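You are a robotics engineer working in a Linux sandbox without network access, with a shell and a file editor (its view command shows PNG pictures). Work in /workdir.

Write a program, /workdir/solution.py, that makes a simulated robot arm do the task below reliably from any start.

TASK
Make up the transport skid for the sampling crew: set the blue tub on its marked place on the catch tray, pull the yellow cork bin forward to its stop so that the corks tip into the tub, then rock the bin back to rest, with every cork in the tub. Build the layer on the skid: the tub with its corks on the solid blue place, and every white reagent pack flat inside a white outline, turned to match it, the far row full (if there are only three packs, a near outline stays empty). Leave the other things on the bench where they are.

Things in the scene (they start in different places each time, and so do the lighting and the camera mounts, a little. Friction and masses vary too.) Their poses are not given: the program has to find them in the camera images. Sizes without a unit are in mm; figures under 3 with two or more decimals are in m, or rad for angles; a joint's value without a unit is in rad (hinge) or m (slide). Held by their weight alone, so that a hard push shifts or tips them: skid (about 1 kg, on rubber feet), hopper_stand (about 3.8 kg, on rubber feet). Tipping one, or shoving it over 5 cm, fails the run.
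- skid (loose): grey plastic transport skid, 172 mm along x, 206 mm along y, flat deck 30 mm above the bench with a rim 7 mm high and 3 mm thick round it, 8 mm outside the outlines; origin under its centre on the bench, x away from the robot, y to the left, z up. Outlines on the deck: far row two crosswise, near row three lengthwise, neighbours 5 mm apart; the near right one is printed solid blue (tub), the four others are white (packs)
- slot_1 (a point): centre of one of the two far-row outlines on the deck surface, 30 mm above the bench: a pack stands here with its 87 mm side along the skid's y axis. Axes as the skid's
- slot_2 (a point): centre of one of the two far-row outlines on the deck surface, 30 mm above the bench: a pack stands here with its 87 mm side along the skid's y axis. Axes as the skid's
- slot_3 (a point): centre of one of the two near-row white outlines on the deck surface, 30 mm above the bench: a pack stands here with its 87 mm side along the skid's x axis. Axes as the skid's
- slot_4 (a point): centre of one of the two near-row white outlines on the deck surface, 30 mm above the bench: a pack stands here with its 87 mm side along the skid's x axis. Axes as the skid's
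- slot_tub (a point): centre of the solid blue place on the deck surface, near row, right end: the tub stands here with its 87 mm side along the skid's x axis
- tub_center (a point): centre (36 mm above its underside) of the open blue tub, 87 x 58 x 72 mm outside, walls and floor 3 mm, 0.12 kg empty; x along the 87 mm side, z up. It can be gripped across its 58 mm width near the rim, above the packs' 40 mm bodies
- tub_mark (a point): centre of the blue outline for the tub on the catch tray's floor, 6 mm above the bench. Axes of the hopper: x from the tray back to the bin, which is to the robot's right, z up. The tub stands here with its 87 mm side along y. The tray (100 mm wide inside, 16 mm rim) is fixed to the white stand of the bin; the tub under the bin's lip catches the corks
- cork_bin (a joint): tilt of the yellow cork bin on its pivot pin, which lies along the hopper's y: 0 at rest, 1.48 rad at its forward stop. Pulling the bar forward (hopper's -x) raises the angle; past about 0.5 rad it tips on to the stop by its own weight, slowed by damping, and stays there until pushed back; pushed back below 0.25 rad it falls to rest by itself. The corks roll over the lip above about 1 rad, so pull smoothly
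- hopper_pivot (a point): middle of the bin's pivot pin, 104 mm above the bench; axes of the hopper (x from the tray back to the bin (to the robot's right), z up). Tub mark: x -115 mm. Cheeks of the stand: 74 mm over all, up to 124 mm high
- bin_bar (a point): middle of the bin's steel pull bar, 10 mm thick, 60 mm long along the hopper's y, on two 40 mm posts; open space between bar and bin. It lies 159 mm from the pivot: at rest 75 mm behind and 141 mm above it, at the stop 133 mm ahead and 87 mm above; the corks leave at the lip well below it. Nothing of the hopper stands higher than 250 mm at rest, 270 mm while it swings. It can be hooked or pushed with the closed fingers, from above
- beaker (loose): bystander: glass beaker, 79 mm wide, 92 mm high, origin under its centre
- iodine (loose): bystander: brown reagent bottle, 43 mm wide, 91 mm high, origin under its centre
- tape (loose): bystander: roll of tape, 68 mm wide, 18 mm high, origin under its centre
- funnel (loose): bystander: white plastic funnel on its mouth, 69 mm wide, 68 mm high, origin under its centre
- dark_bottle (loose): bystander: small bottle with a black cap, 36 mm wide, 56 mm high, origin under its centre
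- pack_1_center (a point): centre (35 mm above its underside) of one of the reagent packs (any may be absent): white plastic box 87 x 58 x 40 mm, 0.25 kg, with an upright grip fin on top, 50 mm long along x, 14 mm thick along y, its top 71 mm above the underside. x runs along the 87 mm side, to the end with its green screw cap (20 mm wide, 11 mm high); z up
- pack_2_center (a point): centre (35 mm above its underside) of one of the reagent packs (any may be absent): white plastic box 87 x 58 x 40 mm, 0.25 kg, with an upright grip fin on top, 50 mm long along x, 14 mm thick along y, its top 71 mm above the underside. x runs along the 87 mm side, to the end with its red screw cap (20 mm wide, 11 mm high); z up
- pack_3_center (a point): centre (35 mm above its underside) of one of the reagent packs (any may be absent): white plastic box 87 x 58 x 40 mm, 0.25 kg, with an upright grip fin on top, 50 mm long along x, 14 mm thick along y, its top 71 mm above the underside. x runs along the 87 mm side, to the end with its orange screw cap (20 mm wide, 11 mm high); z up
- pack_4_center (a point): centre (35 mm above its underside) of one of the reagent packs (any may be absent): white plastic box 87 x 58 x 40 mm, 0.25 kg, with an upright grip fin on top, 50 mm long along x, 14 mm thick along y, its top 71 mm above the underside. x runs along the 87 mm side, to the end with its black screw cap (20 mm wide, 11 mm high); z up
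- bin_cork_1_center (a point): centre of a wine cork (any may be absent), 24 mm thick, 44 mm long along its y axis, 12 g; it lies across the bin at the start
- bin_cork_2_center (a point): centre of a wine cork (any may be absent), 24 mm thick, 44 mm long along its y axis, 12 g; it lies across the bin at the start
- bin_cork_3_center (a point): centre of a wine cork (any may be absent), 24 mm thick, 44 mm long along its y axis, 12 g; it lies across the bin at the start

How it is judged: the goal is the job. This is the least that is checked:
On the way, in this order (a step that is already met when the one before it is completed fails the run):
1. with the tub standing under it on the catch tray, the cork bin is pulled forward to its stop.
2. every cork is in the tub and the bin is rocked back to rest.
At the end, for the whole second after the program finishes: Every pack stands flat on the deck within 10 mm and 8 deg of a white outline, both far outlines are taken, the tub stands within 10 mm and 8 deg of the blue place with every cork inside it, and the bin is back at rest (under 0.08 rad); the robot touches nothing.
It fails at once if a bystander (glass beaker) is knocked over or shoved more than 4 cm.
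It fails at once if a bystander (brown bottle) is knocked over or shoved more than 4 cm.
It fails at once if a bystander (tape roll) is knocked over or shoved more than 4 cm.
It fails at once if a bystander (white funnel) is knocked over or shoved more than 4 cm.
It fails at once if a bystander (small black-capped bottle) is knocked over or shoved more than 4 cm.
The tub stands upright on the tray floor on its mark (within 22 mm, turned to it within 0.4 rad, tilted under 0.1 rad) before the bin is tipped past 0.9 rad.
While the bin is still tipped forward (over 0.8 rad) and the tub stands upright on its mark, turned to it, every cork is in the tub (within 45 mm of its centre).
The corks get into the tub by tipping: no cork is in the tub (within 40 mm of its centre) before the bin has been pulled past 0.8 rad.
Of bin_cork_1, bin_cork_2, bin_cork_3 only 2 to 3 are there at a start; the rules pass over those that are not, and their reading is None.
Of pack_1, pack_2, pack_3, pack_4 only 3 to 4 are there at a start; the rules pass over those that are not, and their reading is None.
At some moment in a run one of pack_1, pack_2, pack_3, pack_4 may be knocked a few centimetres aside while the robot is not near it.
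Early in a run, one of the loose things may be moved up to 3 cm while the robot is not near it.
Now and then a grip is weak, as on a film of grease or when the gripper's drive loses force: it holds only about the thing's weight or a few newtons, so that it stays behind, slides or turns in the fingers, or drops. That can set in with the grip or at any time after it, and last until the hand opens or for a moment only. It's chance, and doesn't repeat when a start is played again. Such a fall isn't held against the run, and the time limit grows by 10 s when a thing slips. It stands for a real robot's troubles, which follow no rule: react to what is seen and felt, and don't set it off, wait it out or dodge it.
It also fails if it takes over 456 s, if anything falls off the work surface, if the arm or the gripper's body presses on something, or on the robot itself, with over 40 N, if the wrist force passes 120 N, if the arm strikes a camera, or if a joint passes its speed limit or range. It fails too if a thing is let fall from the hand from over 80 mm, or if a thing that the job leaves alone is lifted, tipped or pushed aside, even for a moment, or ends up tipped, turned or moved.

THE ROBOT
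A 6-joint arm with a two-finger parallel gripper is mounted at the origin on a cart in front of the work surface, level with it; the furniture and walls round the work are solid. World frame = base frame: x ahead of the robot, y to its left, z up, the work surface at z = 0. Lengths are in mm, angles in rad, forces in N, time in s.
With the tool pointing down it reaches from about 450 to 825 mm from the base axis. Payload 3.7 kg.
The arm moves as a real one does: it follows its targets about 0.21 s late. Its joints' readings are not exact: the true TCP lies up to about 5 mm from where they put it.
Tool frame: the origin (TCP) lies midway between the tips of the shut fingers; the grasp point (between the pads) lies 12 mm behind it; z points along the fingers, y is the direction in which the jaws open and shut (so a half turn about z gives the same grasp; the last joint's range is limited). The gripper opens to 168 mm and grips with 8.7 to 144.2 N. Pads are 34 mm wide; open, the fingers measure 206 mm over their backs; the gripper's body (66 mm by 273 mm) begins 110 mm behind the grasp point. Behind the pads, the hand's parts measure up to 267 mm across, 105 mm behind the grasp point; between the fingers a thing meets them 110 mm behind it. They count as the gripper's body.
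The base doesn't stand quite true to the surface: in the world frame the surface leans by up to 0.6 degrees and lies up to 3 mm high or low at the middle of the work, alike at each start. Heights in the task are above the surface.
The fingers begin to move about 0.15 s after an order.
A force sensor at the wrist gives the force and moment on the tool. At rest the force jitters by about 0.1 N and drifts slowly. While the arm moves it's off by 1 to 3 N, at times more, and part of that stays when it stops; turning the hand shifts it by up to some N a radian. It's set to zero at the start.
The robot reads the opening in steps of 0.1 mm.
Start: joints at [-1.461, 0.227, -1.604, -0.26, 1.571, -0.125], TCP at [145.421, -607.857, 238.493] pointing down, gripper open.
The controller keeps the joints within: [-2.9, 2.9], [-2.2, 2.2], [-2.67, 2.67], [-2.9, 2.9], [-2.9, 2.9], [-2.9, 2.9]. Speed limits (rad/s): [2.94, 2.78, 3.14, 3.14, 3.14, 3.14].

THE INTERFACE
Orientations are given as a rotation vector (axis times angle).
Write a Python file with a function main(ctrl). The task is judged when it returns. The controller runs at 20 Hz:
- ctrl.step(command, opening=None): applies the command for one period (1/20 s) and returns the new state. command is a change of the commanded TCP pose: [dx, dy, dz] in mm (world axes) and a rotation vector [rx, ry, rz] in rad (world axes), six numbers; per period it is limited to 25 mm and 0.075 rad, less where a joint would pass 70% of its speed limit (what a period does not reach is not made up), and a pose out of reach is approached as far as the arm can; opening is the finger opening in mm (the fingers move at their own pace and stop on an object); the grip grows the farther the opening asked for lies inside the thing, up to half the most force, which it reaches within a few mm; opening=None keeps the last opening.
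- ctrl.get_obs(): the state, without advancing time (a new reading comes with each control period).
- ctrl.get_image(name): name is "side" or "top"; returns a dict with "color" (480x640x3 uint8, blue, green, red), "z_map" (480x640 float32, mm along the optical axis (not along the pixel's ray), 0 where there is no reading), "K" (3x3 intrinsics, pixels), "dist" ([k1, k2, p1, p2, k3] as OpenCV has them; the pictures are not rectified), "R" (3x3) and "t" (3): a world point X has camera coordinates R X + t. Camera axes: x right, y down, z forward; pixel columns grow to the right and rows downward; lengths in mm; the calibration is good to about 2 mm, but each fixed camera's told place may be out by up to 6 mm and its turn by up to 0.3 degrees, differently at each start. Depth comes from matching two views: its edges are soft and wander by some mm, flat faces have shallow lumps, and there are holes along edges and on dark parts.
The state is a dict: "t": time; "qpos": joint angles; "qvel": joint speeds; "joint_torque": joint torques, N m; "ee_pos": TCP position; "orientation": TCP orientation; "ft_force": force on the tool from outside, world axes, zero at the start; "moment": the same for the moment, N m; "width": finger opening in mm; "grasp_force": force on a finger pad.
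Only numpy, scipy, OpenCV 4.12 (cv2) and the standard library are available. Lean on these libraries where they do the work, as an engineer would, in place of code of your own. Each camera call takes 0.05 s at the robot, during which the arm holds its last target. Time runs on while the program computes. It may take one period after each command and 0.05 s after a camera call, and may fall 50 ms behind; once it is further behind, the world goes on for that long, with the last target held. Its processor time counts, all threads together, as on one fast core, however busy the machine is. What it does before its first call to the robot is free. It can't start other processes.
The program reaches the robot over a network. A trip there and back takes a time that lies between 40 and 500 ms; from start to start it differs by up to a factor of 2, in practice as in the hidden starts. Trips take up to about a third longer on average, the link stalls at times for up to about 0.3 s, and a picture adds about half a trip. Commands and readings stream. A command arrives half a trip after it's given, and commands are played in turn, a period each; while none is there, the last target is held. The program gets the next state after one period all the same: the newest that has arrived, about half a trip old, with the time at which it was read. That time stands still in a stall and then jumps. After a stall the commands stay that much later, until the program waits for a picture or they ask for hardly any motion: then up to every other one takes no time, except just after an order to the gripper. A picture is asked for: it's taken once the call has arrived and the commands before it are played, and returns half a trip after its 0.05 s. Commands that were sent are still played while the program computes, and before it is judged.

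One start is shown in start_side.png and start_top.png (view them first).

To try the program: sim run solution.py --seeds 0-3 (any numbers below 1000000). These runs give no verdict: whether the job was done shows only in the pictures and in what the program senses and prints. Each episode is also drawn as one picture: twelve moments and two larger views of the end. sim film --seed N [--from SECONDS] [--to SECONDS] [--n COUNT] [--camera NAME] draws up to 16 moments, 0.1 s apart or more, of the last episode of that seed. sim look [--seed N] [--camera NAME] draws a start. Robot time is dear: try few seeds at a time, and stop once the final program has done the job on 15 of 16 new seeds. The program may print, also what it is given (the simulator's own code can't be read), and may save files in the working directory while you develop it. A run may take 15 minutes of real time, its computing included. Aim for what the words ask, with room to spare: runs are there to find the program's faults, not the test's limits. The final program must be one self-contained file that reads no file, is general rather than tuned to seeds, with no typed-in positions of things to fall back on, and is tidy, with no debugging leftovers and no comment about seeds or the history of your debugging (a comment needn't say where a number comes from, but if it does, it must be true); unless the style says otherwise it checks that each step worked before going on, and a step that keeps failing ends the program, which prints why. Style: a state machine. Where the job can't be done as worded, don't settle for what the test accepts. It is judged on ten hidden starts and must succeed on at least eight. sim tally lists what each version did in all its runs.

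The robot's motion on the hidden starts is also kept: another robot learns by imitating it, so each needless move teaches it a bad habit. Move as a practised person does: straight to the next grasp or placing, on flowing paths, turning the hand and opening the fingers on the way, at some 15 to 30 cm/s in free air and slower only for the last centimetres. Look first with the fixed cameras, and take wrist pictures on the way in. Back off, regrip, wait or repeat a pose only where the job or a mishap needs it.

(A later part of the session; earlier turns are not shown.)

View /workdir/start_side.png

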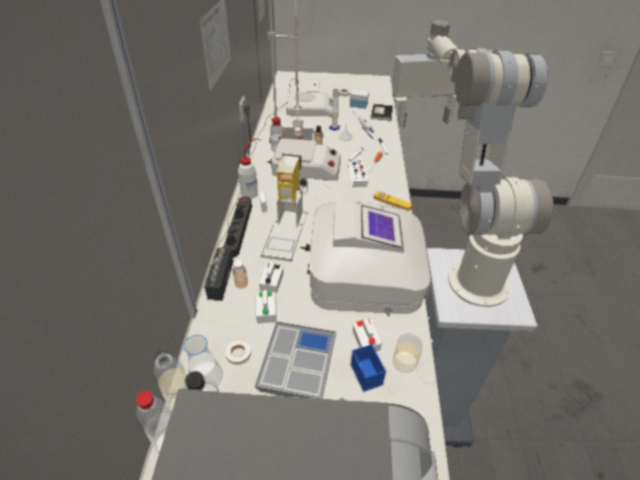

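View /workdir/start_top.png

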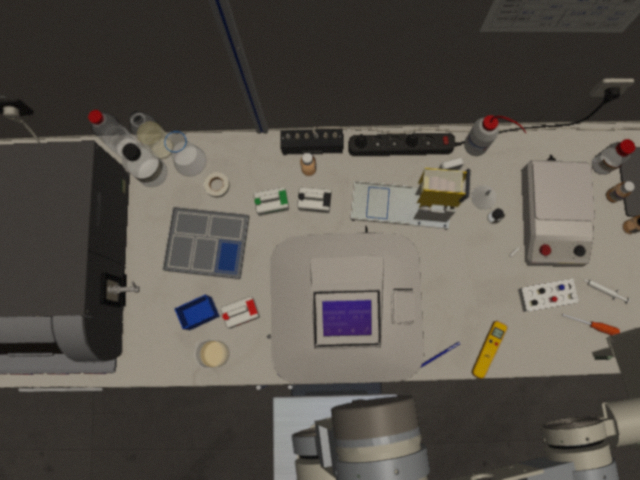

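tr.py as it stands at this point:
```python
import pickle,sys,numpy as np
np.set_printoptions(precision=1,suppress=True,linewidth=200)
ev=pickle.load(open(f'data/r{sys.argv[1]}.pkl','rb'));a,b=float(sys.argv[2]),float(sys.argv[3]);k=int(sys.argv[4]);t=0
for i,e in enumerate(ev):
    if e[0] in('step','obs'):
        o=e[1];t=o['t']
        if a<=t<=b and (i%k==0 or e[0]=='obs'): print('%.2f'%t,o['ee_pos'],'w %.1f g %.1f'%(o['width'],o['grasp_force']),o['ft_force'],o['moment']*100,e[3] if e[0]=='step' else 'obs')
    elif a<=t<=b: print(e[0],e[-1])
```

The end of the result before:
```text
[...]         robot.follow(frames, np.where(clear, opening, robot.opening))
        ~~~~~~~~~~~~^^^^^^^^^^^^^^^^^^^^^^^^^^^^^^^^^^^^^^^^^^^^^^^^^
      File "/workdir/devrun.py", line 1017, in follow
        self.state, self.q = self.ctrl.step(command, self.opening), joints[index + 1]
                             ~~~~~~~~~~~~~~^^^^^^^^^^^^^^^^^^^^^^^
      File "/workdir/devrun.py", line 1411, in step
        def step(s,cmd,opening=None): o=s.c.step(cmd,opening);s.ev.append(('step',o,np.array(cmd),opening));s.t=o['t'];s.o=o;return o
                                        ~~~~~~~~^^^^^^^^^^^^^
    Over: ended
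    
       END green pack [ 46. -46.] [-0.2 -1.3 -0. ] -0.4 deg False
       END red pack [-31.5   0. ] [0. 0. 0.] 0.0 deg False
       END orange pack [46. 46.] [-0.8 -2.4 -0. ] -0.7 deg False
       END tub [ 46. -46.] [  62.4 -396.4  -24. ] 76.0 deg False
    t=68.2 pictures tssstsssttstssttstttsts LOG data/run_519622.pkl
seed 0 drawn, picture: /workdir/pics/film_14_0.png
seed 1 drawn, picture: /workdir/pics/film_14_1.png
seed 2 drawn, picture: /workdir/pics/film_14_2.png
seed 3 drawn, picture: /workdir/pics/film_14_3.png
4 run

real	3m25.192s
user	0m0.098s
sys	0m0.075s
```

```bash
cd /workdir; ls -la data/r*; python3 tr.py 2 53.5 58 1 | tail -32; echo; python3 tr.py 3 65 69 2; echo; python3 tr.py 3 42 51 5; echo; python3 tr.py 2 23 34 5
```

```bash
cd /workdir; python3 replay.py 3 red | cut -c1-260; cp pics/a.png pics/b.png; python3 replay.py 2 red | cut -c1-260
```

View /workdir/pics/film_14_2.png

View /workdir/pics/b.png

```text
-rw-r--r-- 1 agent agent 67108864 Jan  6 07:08 data/r0.pkl
-rw-r--r-- 1 agent agent 67108864 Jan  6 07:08 data/r1.pkl
-rw-r--r-- 1 agent agent 45706359 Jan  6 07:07 data/r2.pkl
-rw-r--r-- 1 agent agent 50074067 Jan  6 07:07 data/r3.pkl
55.67 [366.7 346.2  46.8] w 13.7 g 72.1 [1.7 1.2 0.7] [ 37.8 -59.1   0.1] 11.0
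55.73 [365.8 345.6  47. ] w 13.7 g 72.1 [-0.5 -0.  -2.8] [0.6 0.2 0.2] 11.0
55.75 [365.3 345.3  47.4] w 13.7 g 72.1 [-0.4 -0.4 -3.3] [-2.5  4.7 -0. ] 11.0
55.83 [365.  345.   50.7] w 13.7 g 72.1 [-0.5  0.1 -3. ] [-1.7  8.  -0.9] 11.0
55.86 [365.4 345.3  53.3] w 13.7 g 72.1 [-1.1  0.3 -2.6] [ 2.4  5.7 -0. ] 11.0
55.92 [366.9 345.7  58.9] w 13.7 g 72.1 [-1.6  1.1 -2.4] [ 4.8  3.6 -1. ] 11.0
55.98 [369.4 345.7  66.3] w 13.7 g 72.1 [-2.4 -0.1 -3. ] [ 4.8  8.5 -1.3] 11.0
56.02 [371.6 345.5  71.5] w 13.7 g 72.1 [-1.9 -0.8 -3.2] [ 3.4 13.6 -0.5] 11.0
56.08 [375.7 345.3  79.3] w 13.7 g 72.1 [ 0.  -0.4 -1.9] [ 3.7  5.7 -0.5] 11.0
56.12 [379.1 345.   84.9] w 13.7 g 72.1 [-0.  -0.6 -0.9] [ 5.3  6.5 -1.6] 11.0
56.17 [382.7 344.5  90.2] w 13.7 g 72.1 [-0.3  0.3 -1. ] [ 3.6 11.3 -0.5] 11.0
56.23 [389.7 343.5  98.6] w 13.7 g 72.1 [-0.8  0.3 -3.1] [ 3.2 11.8 -0.5] 11.0
56.27 [394.9 342.7 103.8] w 13.7 g 72.1 [-2.6  0.2 -2.5] [ 2.7  8.7 -0.9] 11.0
56.31 [399.4 342.1 107.8] w 13.7 g 72.1 [-2.4 -0.6 -2.3] [ 3.6  5.9 -0.7] 11.0
56.37 [407.6 340.8 114.2] w 13.7 g 72.1 [ 0.8 -0.7 -1.6] [ 2.2  2.8 -1. ] 11.0
56.42 [416.2 339.4 120.2] w 13.7 g 72.1 [-0.5  0.7 -2.5] [ 1.4  2.5 -1.4] 11.0
56.47 [422.5 338.4 124. ] w 13.7 g 72.1 [-0.3  1.2 -2.8] [ 1.9  1.9 -0.7] 11.0
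56.52 [431.4 336.9 128.6] w 13.7 g 72.1 [ 1.1  0.2 -1.4] [0.5 1.7 0.5] 11.0
56.55 [435.2 336.3 130.3] w 13.7 g 72.1 [ 0.2  1.  -1. ] [ 1.2  0.6 -0.8] 11.0
56.60 [442.8 334.9 133.3] w 13.7 g 72.1 [-1.3  1.2 -0.2] [ 0.4  1.2 -1.1] 11.0
56.67 [454.2 333.  136.7] w 13.7 g 72.1 [-0.7 -0.1 -2.5] [0.5 0.9 0.6] 11.0
56.73 [461.8 331.7 138.3] w 13.7 g 72.1 [-1.   0.3 -1.1] [ 1.   0.2 -0.5] 11.0
56.77 [469.4 330.5 139.3] w 13.7 g 72.1 [ 0.  -1.2 -1.5] [-0.  -1.5 -0.5] 11.0
56.83 [476.9 329.2 139.7] w 13.7 g 72.1 [ 1.   1.  -1.5] [ 1.  -3.8  1.4] 11.0
56.88 [484.1 328.  139.5] w 13.7 g 72.1 [ 1.6  0.1 -2.3] [-0.4 -5.7  0.5] 11.0
56.92 [489.7 327.1 138.7] w 13.7 g 72.1 [ 2.   0.9 -1.6] [  4.4 -15.9   0.6] 11.0
56.98 [496.3 325.7 136.1] w 13.7 g 72.1 [ 1.  -0.4 -0.9] [ -1.6 -10.6   1.1] 11.0
57.02 [500.5 324.9 133.5] w 13.7 g 72.1 [ 0.7  0.4 -0.4] [ -1.9 -13.4   0.3] 11.0
57.07 [504.6 324.2 129.5] w 13.7 g 72.1 [ 1.2 -0.4 -0.5] [ -0.  -15.1   0.6] 11.0
57.12 [508.  323.5 123.8] w 13.7 g 72.1 [ 1.  -0.3 -1.5] [ -0.5 -14.5   0.5] 11.0
57.17 [510.1 323.2 118.5] w 13.7 g 72.1 [ 0.5 -1.  -2.6] [-3.2 -8.1  0.5] 11.0
57.23 [513.  324.9 115.6] w 13.7 g 72.2 [-28.3  -2.3  54. ] [-159.7  692.9  -55.1] 11.0

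65.03 [563.4 225.4 178.8] w 13.7 g 72.0 [ 0.2  0.1 -1. ] [-22.2 -51.    1. ] 11.0
65.16 [546.  256.2 180.5] w 13.7 g 72.0 [-1.5 -0.3 -1.1] [-10.7 -50.7   0.5] 11.0
65.26 [534.1 278.2 179.2] w 13.7 g 72.0 [-1.7  0.9 -1.7] [  4.3 -43.1  -0.7] 11.0
65.38 [522.7 300.4 170.8] w 13.7 g 72.0 [-1.   0.6 -0.3] [ 20.5 -41.6  -2.8] 11.0
65.47 [516.8 310.3 157.9] w 13.7 g 72.0 [-1.5  0.9 -0.7] [ 21.9 -43.7  -2.9] 11.0
65.58 [512.9 315.7 139.7] w 13.7 g 72.0 [ 0.2  0.8 -2.6] [ 13.8 -50.2  -0.9] 11.0
65.65 [511.7 316.8 129.3] w 13.7 g 72.0 [-0.2  0.1 -2.8] [  8.3 -55.6   0.1] 11.0
img top
66.44 [510.8 316.9 102.9] w 13.7 g 72.0 [ 0.1 -0.1 -2.2] [  2.6 -56.3   0.1] obs
img side
67.19 [510.8 316.7 102.6] w 13.7 g 72.0 [-0.  -0.2 -2.1] [  3.8 -57.8  -0.3] obs
state set_down
67.32 [510.8 316.7 102.6] w 13.7 g 72.0 [ 0.  -0.3 -1.9] [  3.3 -57.6  -0.2] 11.0
67.43 [510.8 316.7 102.6] w 13.7 g 72.0 [ 0.  -0.2 -2. ] [  2.5 -56.2   0.2] 11.0
67.58 [510.8 316.7 102.6] w 13.7 g 72.0 [ 0.1 -0.3 -2. ] [  3.1 -56.7  -0. ] 11.0
67.67 [510.8 316.7 102.6] w 13.7 g 72.0 [ 0.1 -0.2 -1.9] [  2.7 -57.4   0.6] 11.0
67.78 [510.7 316.7 102.5] w 13.7 g 72.0 [-0.1 -0.1 -1.7] [  6.1 -55.4  -0.7] 11.0
67.86 [510.6 316.3 102.1] w 13.7 g 72.0 [-1.9 -0.7 -2.6] [ -4.1 -40.6   1.7] 11.0
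67.97 [514.4 317.  102.3] w 13.7 g 72.0 [-3.1  0.3 -0.8] [  4.  -46.   -0.3] 11.0
68.07 [520.7 317.7  99.9] w 13.7 g 72.0 [-5.4 -0.8  4.5] [  6.  102.3   2.4] 28.0
state choose
state pick
68.17 [524.  317.1  92.9] w 13.7 g 72.0 [-7.3  0.8  4.2] [ 12.8 160.7   8. ] 28.0

42.36 [582.1 374.   76.5] w 14.0 g 8.4 [-0.8 -0.3  0.7] [3.8 2.3 2.9] obs
img top
43.08 [582.1 374.   76.4] w 14.0 g 8.4 [-0.6 -0.2  0.6] [ 3.4 -1.7  3.1] obs
state carry
43.30 [582.1 374.   76.4] w 14.0 g 8.4 [-0.5 -0.2  0.5] [ 2.5 -2.6  2.2] 11.0
43.54 [582.1 374.   76.4] w 14.0 g 8.4 [-0.6 -0.2  0.8] [ 2.7 -0.5  2.6] 11.0
43.77 [582.1 374.   76.4] w 14.0 g 8.4 [-0.6 -0.2  0.7] [ 3.  -1.7  3.5] 11.0
44.02 [580.8 373.3  77.1] w 14.0 g 8.4 [ 1.  -0.5 -2.1] [ -1.9 -52.1   0.4] 11.0
44.28 [583.3 371.4  95.6] w 14.0 g 8.4 [-2.  -0.1 -0.1] [ 7.3 48.5 -0.9] 11.0
img top
45.12 [590.3 366.3 100.1] w 13.3 g 75.3 [-30.3  -9.2  55.7] [-270.8  900.6  -64.4] obs
img side
45.87 [590.3 366.3 100.1] w 13.3 g 75.3 [-30.3  -9.3  55.9] [-271.7  902.   -64.6] obs
state set_down
46.05 [590.3 366.3 100.1] w 13.3 g 75.3 [-30.3  -9.3  55.8] [-271.1  903.3  -63.9] 11.0
46.28 [590.3 366.3 100.1] w 13.3 g 75.3 [-30.3  -9.2  55.8] [-272.   901.9  -63.5] 11.0
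46.55 [590.2 366.3 100. ] w 13.3 g 75.2 [-30.3  -6.1  57.1] [-171.   897.2  -64. ] 11.0
state choose
46.97 [587.6 362.2  99.4] w 13.3 g 72.0 [0.2 4.7 4.4] [218.8 -36.5  11.3] 28.0
47.22 [587.4 359.9 100.3] w 13.3 g 72.0 [0.5 2.8 1.6] [134.8 -37.    4.7] 28.0
47.50 [586.9 358.5 101.5] w 27.9 g 0.0 [ 0.1 -0.2 -1.3] [12.5 -1.3  0.2] 50.0
47.73 [582.4 353.1 118.1] w 28.0 g 0.0 [ 0.5  1.6 -0.3] [26.7 -6.9  0.3] 50.0
48.00 [561.6 312.9 145.8] w 40.0 g 0.0 [ 0.   0.7 -1.4] [10.4 -4.7  0.5] 50.0
48.25 [536.6 258.8 169.7] w 49.9 g 0.0 [-1.5 -0.4  0.8] [-10.9   0.8   0.4] 50.0
48.49 [514.4 202.2 193.7] w 49.9 g 0.0 [ 0.   0.4 -0.7] [-24.5  -0.2   0.8] 50.0
48.73 [497.  146.1 216.8] w 49.9 g 0.0 [-1.3  0.  -0.2] [-36.3  -1.1  -0.1] 50.0
49.00 [481.4  79.6 239.2] w 49.9 g 0.0 [-0.1 -1.  -0.1] [-45.9  -4.    1.1] 50.0
49.22 [473.7  23.6 247.4] w 49.9 g 0.0 [ 0.1 -1.   0. ] [-61.2  -6.8   0.5] 50.0
49.50 [470.  -52.6 250.2] w 49.9 g 0.0 [-1.2  1.   0.6] [-77.3  -9.5   1.2] 50.0
49.75 [ 473.1 -118.7  242.5] w 49.9 g 0.0 [-0.2 -1.3  0.1] [-91.  -11.8   1.3] 50.0
49.99 [ 480.6 -179.7  222.4] w 49.9 g 0.0 [ 0.1 -0.8 -0.7] [-104.2  -15.4    0.1] 50.0
50.23 [ 492.9 -239.5  199.6] w 49.9 g 0.0 [-1.1 -0.7  0.4] [-114.6  -19.7    0.6] 50.0
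50.49 [ 509.6 -299.4  173.2] w 49.9 g 0.0 [-0.6 -1.8 -0.1] [-137.8  -28.5   -0.6] 50.0
img top

23.10 [ 630.  -299.2  260. ] w 100.0 g 0.0 [-0.9 -1.8  0.8] [-20.2   2.7  -0.8] 100.0
23.34 [ 628.1 -304.2  241.1] w 100.0 g 0.0 [-0.2  0.2 -0.4] [-0.7 -0.2  0.7] 68.0
23.60 [ 628.2 -305.4  235.9] w 100.0 g 0.0 [-0.4  0.3  0.2] [-1.1 -0.1 -0. ] 68.0
img top
24.18 [ 627.7 -306.1  235.1] w 68.8 g 36.1 [-8.2  4.9  7.6] [139.3 241.4  -0.9] obs
state pull
24.28 [ 627.7 -306.1  235.1] w 68.8 g 36.1 [-8.3  4.9  7.6] [138.8 240.3  -0.8] 68.0
24.55 [ 627.7 -306.1  235.1] w 68.8 g 36.1 [-8.2  5.   7.6] [138.2 240.6  -0.1] 68.0
24.81 [ 627.7 -306.1  235.1] w 68.8 g 36.1 [-7.6  4.   8. ] [114.3 214.   -2.5] 68.0
25.06 [ 628.5 -300.9  237.8] w 68.8 g 36.1 [-2.3 -3.8  3.7] [-118.1   20.1   10. ] 68.0
25.30 [ 632.6 -284.4  244.9] w 68.8 g 36.1 [-4.9 -2.7  4.9] [-94.3 125.    2.6] 68.0
25.56 [ 638.1 -262.5  251. ] w 68.9 g 36.3 [-7.9 -1.5  3.8] [-37.6 209.7  10.5] 68.0
25.81 [ 645.4 -232.6  254. ] w 68.9 g 37.0 [-6.4 -0.1  4. ] [-28.9 147.3   3. ] 68.0
26.06 [ 653.9 -197.5  249.9] w 68.9 g 38.3 [-6.8  1.   3.6] [ -6.  153.8   4.1] 68.0
26.32 [ 662.2 -163.5  237.6] w 68.9 g 40.1 [-4.8 -0.2  0.6] [-34.4 115.2   3.1] 68.0
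26.53 [ 668.3 -139.4  222.4] w 69.1 g 41.5 [-3.2  1.4  2. ] [12.1 71.3  2.8] 68.0
26.80 [ 673.4 -118.6  203. ] w 69.1 g 45.9 [-0.1  0.6  3.6] [-21.6  18.3   7. ] 68.0
27.06 [ 676.1 -107.4  189.2] w 69.1 g 47.1 [3.4 1.2 2.9] [-36.6 -85.4  -7.4] 68.0
27.31 [ 677.3 -104.9  185.3] w 69.1 g 46.4 [-12.1  -1.   24. ] [-25.7 382.7  -7.7] 68.0
img side
27.82 [ 677.5 -104.8  185.1] w 69.1 g 46.9 [-14.1  -0.8  24.5] [-21.8 412.5  -3.4] obs
state rock_back
28.01 [ 677.5 -104.8  185.1] w 69.1 g 46.9 [-14.1  -0.8  24.5] [-23.3 412.6  -4.2] 68.0
28.25 [ 677.5 -104.8  185.1] w 69.1 g 46.9 [-14.1  -1.   24.5] [-22.5 411.2  -3.2] 68.0
28.52 [ 677.  -104.8  185.4] w 69.1 g 47.3 [ 6.7 -1.5  0.7] [ -79.  -294.4   -2.7] 68.0
28.74 [ 674.5 -110.8  193.9] w 69.1 g 47.0 [10.8  2.4 -3.8] [  66.6 -331.4   -8.3] 68.0
29.02 [ 668.4 -136.4  218.9] w 69.1 g 42.8 [ 8.3  3.3 -2.5] [  99.8 -218.3    0.2] 68.0
29.27 [ 659.3 -176.2  241.8] w 68.9 g 39.4 [-2.1  6.7  6.5] [223.5  53.    8.7] 68.0
29.52 [ 647.9 -223.2  252.4] w 68.9 g 38.1 [-5.3  5.9  8.5] [161.1 163.   14.8] 68.0
29.77 [ 637.3 -266.1  249.4] w 68.9 g 38.1 [-5.7  1.2 10.6] [ 55.3 123.   10.1] 68.0
30.01 [ 630.6 -293.   240.9] w 68.9 g 38.3 [-2.8 -2.   7.4] [-13.2  46.1   5. ] 100.0
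img top
30.48 [ 627.7 -305.   234.8] w 97.7 g 0.0 [-0.5  0.2  0.3] [-0.8 -1.1 -0.3] obs
state choose
state recover
30.63 [ 627.6 -305.3  234.9] w 99.9 g 0.0 [-0.7  0.3  0.1] [-0.5  0.3  0.6] 103.67399999999999
img side
31.46 [ 627.6 -305.8  235. ] w 103.7 g 0.0 [-0.4  0.3  0. ] [-0.6 -0.4 -0.3] obs
img top
32.00 [ 627.7 -305.8  235.1] w 103.7 g 0.0 [-0.5  0.3  0.1] [-0.3  0.1  0.3] obs
32.20 [ 627.7 -305.8  235.1] w 103.7 g 0.0 [-0.5  0.4 -0. ] [0.2 1.7 1.2] 103.67399999999999
32.46 [ 627.7 -305.8  235.1] w 103.7 g 0.0 [-0.5  0.4  0. ] [-0.1 -0.2 -0. ] 103.67399999999999
32.70 [ 627.8 -305.9  236.3] w 103.7 g 0.0 [-0.6  0.3 -0.6] [-0.8 -0.3 -0.7] 103.67399999999999
32.93 [ 626.  -304.6  246.9] w 103.7 g 0.0 [-0.7 -1.1 -1.1] [-11.3  -4.2   0.9] 103.67399999999999
33.21 [ 609.9 -277.1  270.9] w 103.7 g 0.0 [ 1.7 -1.1 -0.5] [-13.7  -7.8   0.2] 103.67399999999999
33.43 [ 581.2 -228.7  278.4] w 103.7 g 0.0 [-0.1  0.4  0.6] [1.4 1.2 1.9] 103.67399999999999
33.69 [ 551.5 -178.8  283.1] w 103.7 g 0.0 [-2.1  1.7 -0.1] [17.9 11.5 -0. ] 103.67399999999999
img top
```

```text
7.3 taking the orange pack to the skid ['side'] ski* 541.1 317.2 1.6 | hop* 661.7 -121.3 -102.5 | tub* 356.8 236.6 -84.5 | gre? 521.1 -337.2 101.8 | red* 657.8 50.1 114.3 | ora* 366.6 346.4 102.8
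10.3 taking the orange pack to the skid ['side'] ski* 541.5 317.0 1.6 | hop* 662.1 -121.5 -102.5 | tub? 356.8 236.6 -84.5 | gre? 521.1 -337.2 101.8 | red* 658.0 50.3 114.2 | ora? 366.6 346.4 102.8
   load False 1 [-0.19  0.14 -0.   -0.   -0.    0.56] 0.52 1.00 0.28 True g 72
13.4 taking the orange pack to the skid ['top'] ski? 541.5 317.0 1.6 | hop* 661.5 -122.5 -102.5 | tub? 356.8 236.6 -84.5 | gre* 521.4 -335.7 102.0 | red* 658.9 51.4 114.8 | ora? 586.2 364.3 91.6
   load True 1 [ 0.07 -1.59  0.    0.    0.    1.38] 0.37 0.88 0.23 True g 72
15.2 taking the tub to the tray ['side'] ski* 541.2 315.9 1.3 | hop* 662.2 -122.7 -102.4 | tub* 360.7 235.9 -86.8 | gre? 521.4 -335.7 102.0 | red? 658.9 51.4 114.8 | ora* 585.6 364.5 84.9
19.4 taking the tub to the tray ['side'] ski* 541.7 316.5 1.6 | hop* 662.5 -122.1 -102.4 | tub? 360.7 235.9 -86.8 | gre? 521.4 -335.7 102.0 | red* 658.4 49.8 113.9 | ora* 588.3 364.5 90.8
   load False 1 [-0.66 -0.52 -0.    0.   -0.   -0.42] 0.24 1.00 0.20 True g 16
24.5 taking the tub to the tray ['side', 'top'] ski* 541.4 316.7 1.5 | hop? 662.5 -122.1 -102.4 | tub? 662.5 -122.1 -12.4 | gre* 521.0 -335.7 101.9 | red* 658.2 49.9 114.0 | ora* 588.0 365.0 90.7
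   load True 2 [ 1.13  0.37  0.    0.    0.   -4.17] 0.82 0.99 0.30 True g 16
28.9 tipping the bin ['top'] ski* 541.3 316.2 1.7 | hop? 662.5 -122.1 -102.4 | tub* 662.2 -121.9 -12.1 | gre? 521.0 -335.7 101.9 | red* 658.2 51.1 114.9 | ora* 588.3 363.9 91.3
32.7 tipping the bin ['side'] ski* 541.2 316.5 1.6 | hop? 662.5 -122.1 -102.4 | tub* 664.8 -124.4 -7.3 | gre? 521.0 -335.7 101.9 | red* 657.8 49.7 114.0 | ora* 587.8 365.0 90.9
35.6 tipping the bin ['top'] ski* 541.2 316.8 1.8 | hop? 662.5 -122.1 -102.4 | tub* 662.5 -122.2 -12.2 | gre? 521.0 -335.7 101.9 | red* 658.1 50.9 114.9 | ora* 581.3 372.2 88.0
40.0 taking the orange pack to the skid ['side'] ski* 540.3 315.9 1.1 | hop? 662.5 -122.1 -102.4 | tub? 662.5 -122.2 -12.2 | gre? 521.0 -335.7 101.9 | red? 658.1 50.9 114.9 | ora* 580.5 373.9 87.8
43.1 taking the orange pack to the skid ['side', 'top'] ski? 540.3 315.9 1.1 | hop? 662.5 -122.1 -102.4 | tub* 662.9 -117.3 -5.5 | gre* 520.1 -336.1 101.9 | red* 657.8 51.2 114.9 | ora? 580.5 373.9 87.8
   load False 2 [-0.57  0.97 -0.   -0.   -0.    0.39] 0.51 1.00 0.46 True g 8
45.1 taking the orange pack to the skid ['top'] ski? 540.3 315.9 1.1 | hop? 662.5 -122.1 -102.4 | tub* 662.5 -121.1 -12.3 | gre* 520.3 -336.0 101.9 | red* 657.8 51.2 114.9 | ora? 585.5 362.7 91.1
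   load True 2 [ 5.29 -1.62 23.87  0.02  2.02  0.11] 0.70 1.00 0.44 True g 75
51.2 taking the green pack to the skid ['top'] ski* 541.0 316.9 1.7 | hop? 662.5 -122.1 -102.4 | tub* 662.5 -121.2 -12.3 | gre* 520.5 -336.3 102.0 | red* 657.9 51.2 114.9 | ora* 585.2 361.9 91.1
53.8 taking the green pack to the skid ['top'] ski* 541.2 317.1 1.8 | hop? 662.5 -122.1 -102.4 | tub* 662.6 -121.3 -12.3 | gre? 520.5 -336.3 102.0 | red* 658.1 51.2 115.0 | ora* 585.3 362.0 91.1
   load False 1 [ 0.38  1.49  0.22  0.3  -0.   -0.52] 0.49 0.96 0.30 True g 72
58.7 taking the green pack to the skid ['top'] ski* 541.3 317.0 1.6 | hop? 662.5 -122.1 -102.4 | tub* 662.5 -121.2 -12.3 | gre? 588.6 271.0 91.8 | red* 657.9 51.5 114.9 | ora* 585.1 361.7 91.0
   load True 1 [-0.5   1.61 -0.29  0.37  0.   -0.64] 0.27 0.88 0.24 True g 72
62.9 taking the red pack to the skid ['side'] ski* 540.9 317.7 1.7 | hop? 662.5 -122.1 -102.4 | tub? 662.5 -121.2 -12.3 | gre* 588.1 271.8 91.4 | red? 657.9 51.5 114.9 | ora* 584.8 362.6 91.0
   load False 1 [-1.16 -0.74 -0.21 -0.25 -0.    1.39] 0.64 0.99 0.28 True g 72
66.4 taking the red pack to the skid ['top'] ski? 540.9 317.7 1.7 | hop? 662.5 -122.1 -102.4 | tub* 662.5 -121.3 -12.3 | gre? 588.1 271.8 91.4 | red? 509.4 316.8 -178.3 | ora? 584.8 362.6 91.0
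   load True 2 [ 7.89  0.4   1.83  0.03 -7.2  -0.02] 0.48 0.86 0.53 True g 72
5.9 taking the orange pack to the skid ['side'] ski* 544.9 318.5 -8.6 | hop? 674.3 -114.9 -103.6 | tub* 681.3 168.3 -67.0 | gre* 373.9 243.1 67.9 | red* 366.8 346.1 109.1 | ora* 673.7 42.4 95.9 | bla? 516.6 -313.9 96.5
8.1 taking the orange pack to the skid ['side'] ski* 545.1 318.7 -8.6 | hop? 674.3 -114.9 -103.6 | tub* 681.4 168.8 -67.0 | gre* 374.0 243.5 68.1 | red* 366.9 346.4 109.0 | ora? 673.7 42.4 95.9 | bla? 516.6 -313.9 96.5
   load False 1 [-2.68 -0.73 -0.    0.    0.   -2.44] 0.47 0.99 0.38 True g 72
11.4 taking the orange pack to the skid ['top'] ski? 545.1 318.7 -8.6 | hop* 674.1 -113.7 -103.6 | tub* 680.2 168.3 -66.0 | gre? 374.0 243.5 68.1 | red? 366.9 346.4 109.0 | ora? 597.4 357.4 81.4 | bla* 516.4 -312.6 96.6
   load True 1 [-0.59 -0.88  0.    0.    0.    0.36] 0.39 0.81 0.26 True g 72
16.4 taking the tub to the tray ['top'] ski* 544.9 318.9 -8.5 | hop* 674.0 -113.8 -103.6 | tub? 680.2 168.3 -66.0 | gre* 373.6 243.3 67.6 | red* 367.7 346.3 109.9 | ora* 597.3 357.6 81.8 | bla* 516.3 -312.5 96.6
   load False 1 [ 1.53 -1.67  0.   -0.   -0.    1.48] 0.16 0.93 0.20 True g 72
20.0 taking the tub to the tray ['side', 'top'] ski* 544.9 318.7 -8.6 | hop? 674.0 -113.8 -103.6 | tub? 674.0 -113.8 -13.6 | gre* 373.8 243.4 68.1 | red* 366.8 346.4 108.9 | ora* 597.7 358.7 82.3 | bla* 516.3 -312.4 96.5
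   load True 2 [-0.03 -0.66 -0.    0.    0.   -2.61] 0.78 1.00 0.29 True g 72
24.2 tipping the bin ['top'] ski* 544.8 319.1 -8.4 | hop? 674.0 -113.8 -103.6 | tub* 672.4 -112.1 -13.3 | gre* 373.6 243.2 67.6 | red* 367.8 346.3 109.8 | ora* 597.4 357.5 81.8 | bla? 516.3 -312.4 96.5
27.8 tipping the bin ['side'] ski* 544.9 318.5 -8.6 | hop? 674.0 -113.8 -103.6 | tub* 675.5 -115.1 -11.5 | gre* 373.8 243.3 68.1 | red* 366.8 346.3 108.9 | ora* 597.7 358.4 82.2 | bla? 516.3 -312.4 96.5
30.5 tipping the bin ['top'] ski* 544.8 318.9 -8.4 | hop? 674.0 -113.8 -103.6 | tub* 672.8 -112.3 -13.3 | gre* 373.6 243.1 67.6 | red* 367.8 346.2 109.8 | ora* 597.4 357.4 81.8 | bla? 516.3 -312.4 96.5
32.0 taking the black pack to the skid ['side', 'top'] ski* 545.0 318.5 -8.6 | hop? 674.0 -113.8 -103.6 | tub* 673.9 -113.2 -11.1 | gre* 374.0 243.3 68.1 | red* 366.9 346.2 108.7 | ora* 597.8 358.3 82.2 | bla? 516.3 -312.4 96.5
34.2 taking the black pack to the skid ['top'] ski* 544.8 318.8 -8.4 | hop? 674.0 -113.8 -103.6 | tub* 672.9 -112.5 -13.2 | gre* 373.7 242.9 67.6 | red* 367.9 346.0 109.8 | ora* 597.5 357.3 81.8 | bla* 516.2 -313.1 96.6
37.5 taking the black pack to the skid ['top'] ski* 544.7 318.9 -8.4 | hop? 674.0 -113.8 -103.6 | tub* 672.8 -112.3 -13.1 | gre* 373.6 242.8 67.5 | red* 367.8 346.0 109.9 | ora* 597.4 357.2 81.9 | bla? 516.2 -313.1 96.6
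   load False 1 [ 0.11  1.16  0.06  0.56  0.   -0.96] 0.48 1.00 0.29 True g 72
42.2 taking the black pack to the skid ['side'] ski* 545.0 318.1 -8.7 | hop? 674.0 -113.8 -103.6 | tub? 672.8 -112.3 -13.1 | gre* 374.2 242.9 68.1 | red* 367.1 345.9 108.8 | ora* 597.8 357.6 82.2 | bla? 583.5 266.7 81.6
   load True 1 [-1.03 -0.18 -0.6   0.9   0.   -1.55] 0.60 0.99 0.44 True g 72
46.2 taking the green pack to the skid ['side'] ski* 545.1 318.3 -8.6 | hop? 674.0 -113.8 -103.6 | tub* 673.9 -112.7 -11.7 | gre? 374.2 242.9 68.1 | red* 367.1 346.1 108.8 | ora* 597.8 357.7 82.0 | bla* 582.5 265.3 82.2
   load False 1 [ 1.14 -0.61  0.    0.    0.   -1.11] 0.50 0.98 0.35 True g 72
49.6 taking the green pack to the skid ['side'] ski? 545.1 318.3 -8.6 | hop? 674.0 -113.8 -103.6 | tub* 673.8 -113.4 -11.9 | gre? 523.4 385.3 -8.6 | red* 366.9 346.2 108.9 | ora? 597.8 357.7 82.0 | bla? 582.5 265.3 82.2
   load True 2 [ 0.67 -0.48 -0.19  0.06  4.24  0.  ] 0.29 0.99 0.39 True g 72
55.0 taking the red pack to the skid ['side', 'top'] ski* 545.3 318.1 -8.4 | hop? 674.0 -113.8 -103.6 | tub* 673.8 -112.6 -12.0 | gre* 523.8 388.4 -7.1 | red? 366.9 346.2 108.9 | ora* 597.5 357.8 82.2 | bla* 582.3 265.3 82.2
   load False 2 [ 0.08  0.83 -0.   -0.    0.    0.35] 0.54 0.99 0.30 True g 72
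```

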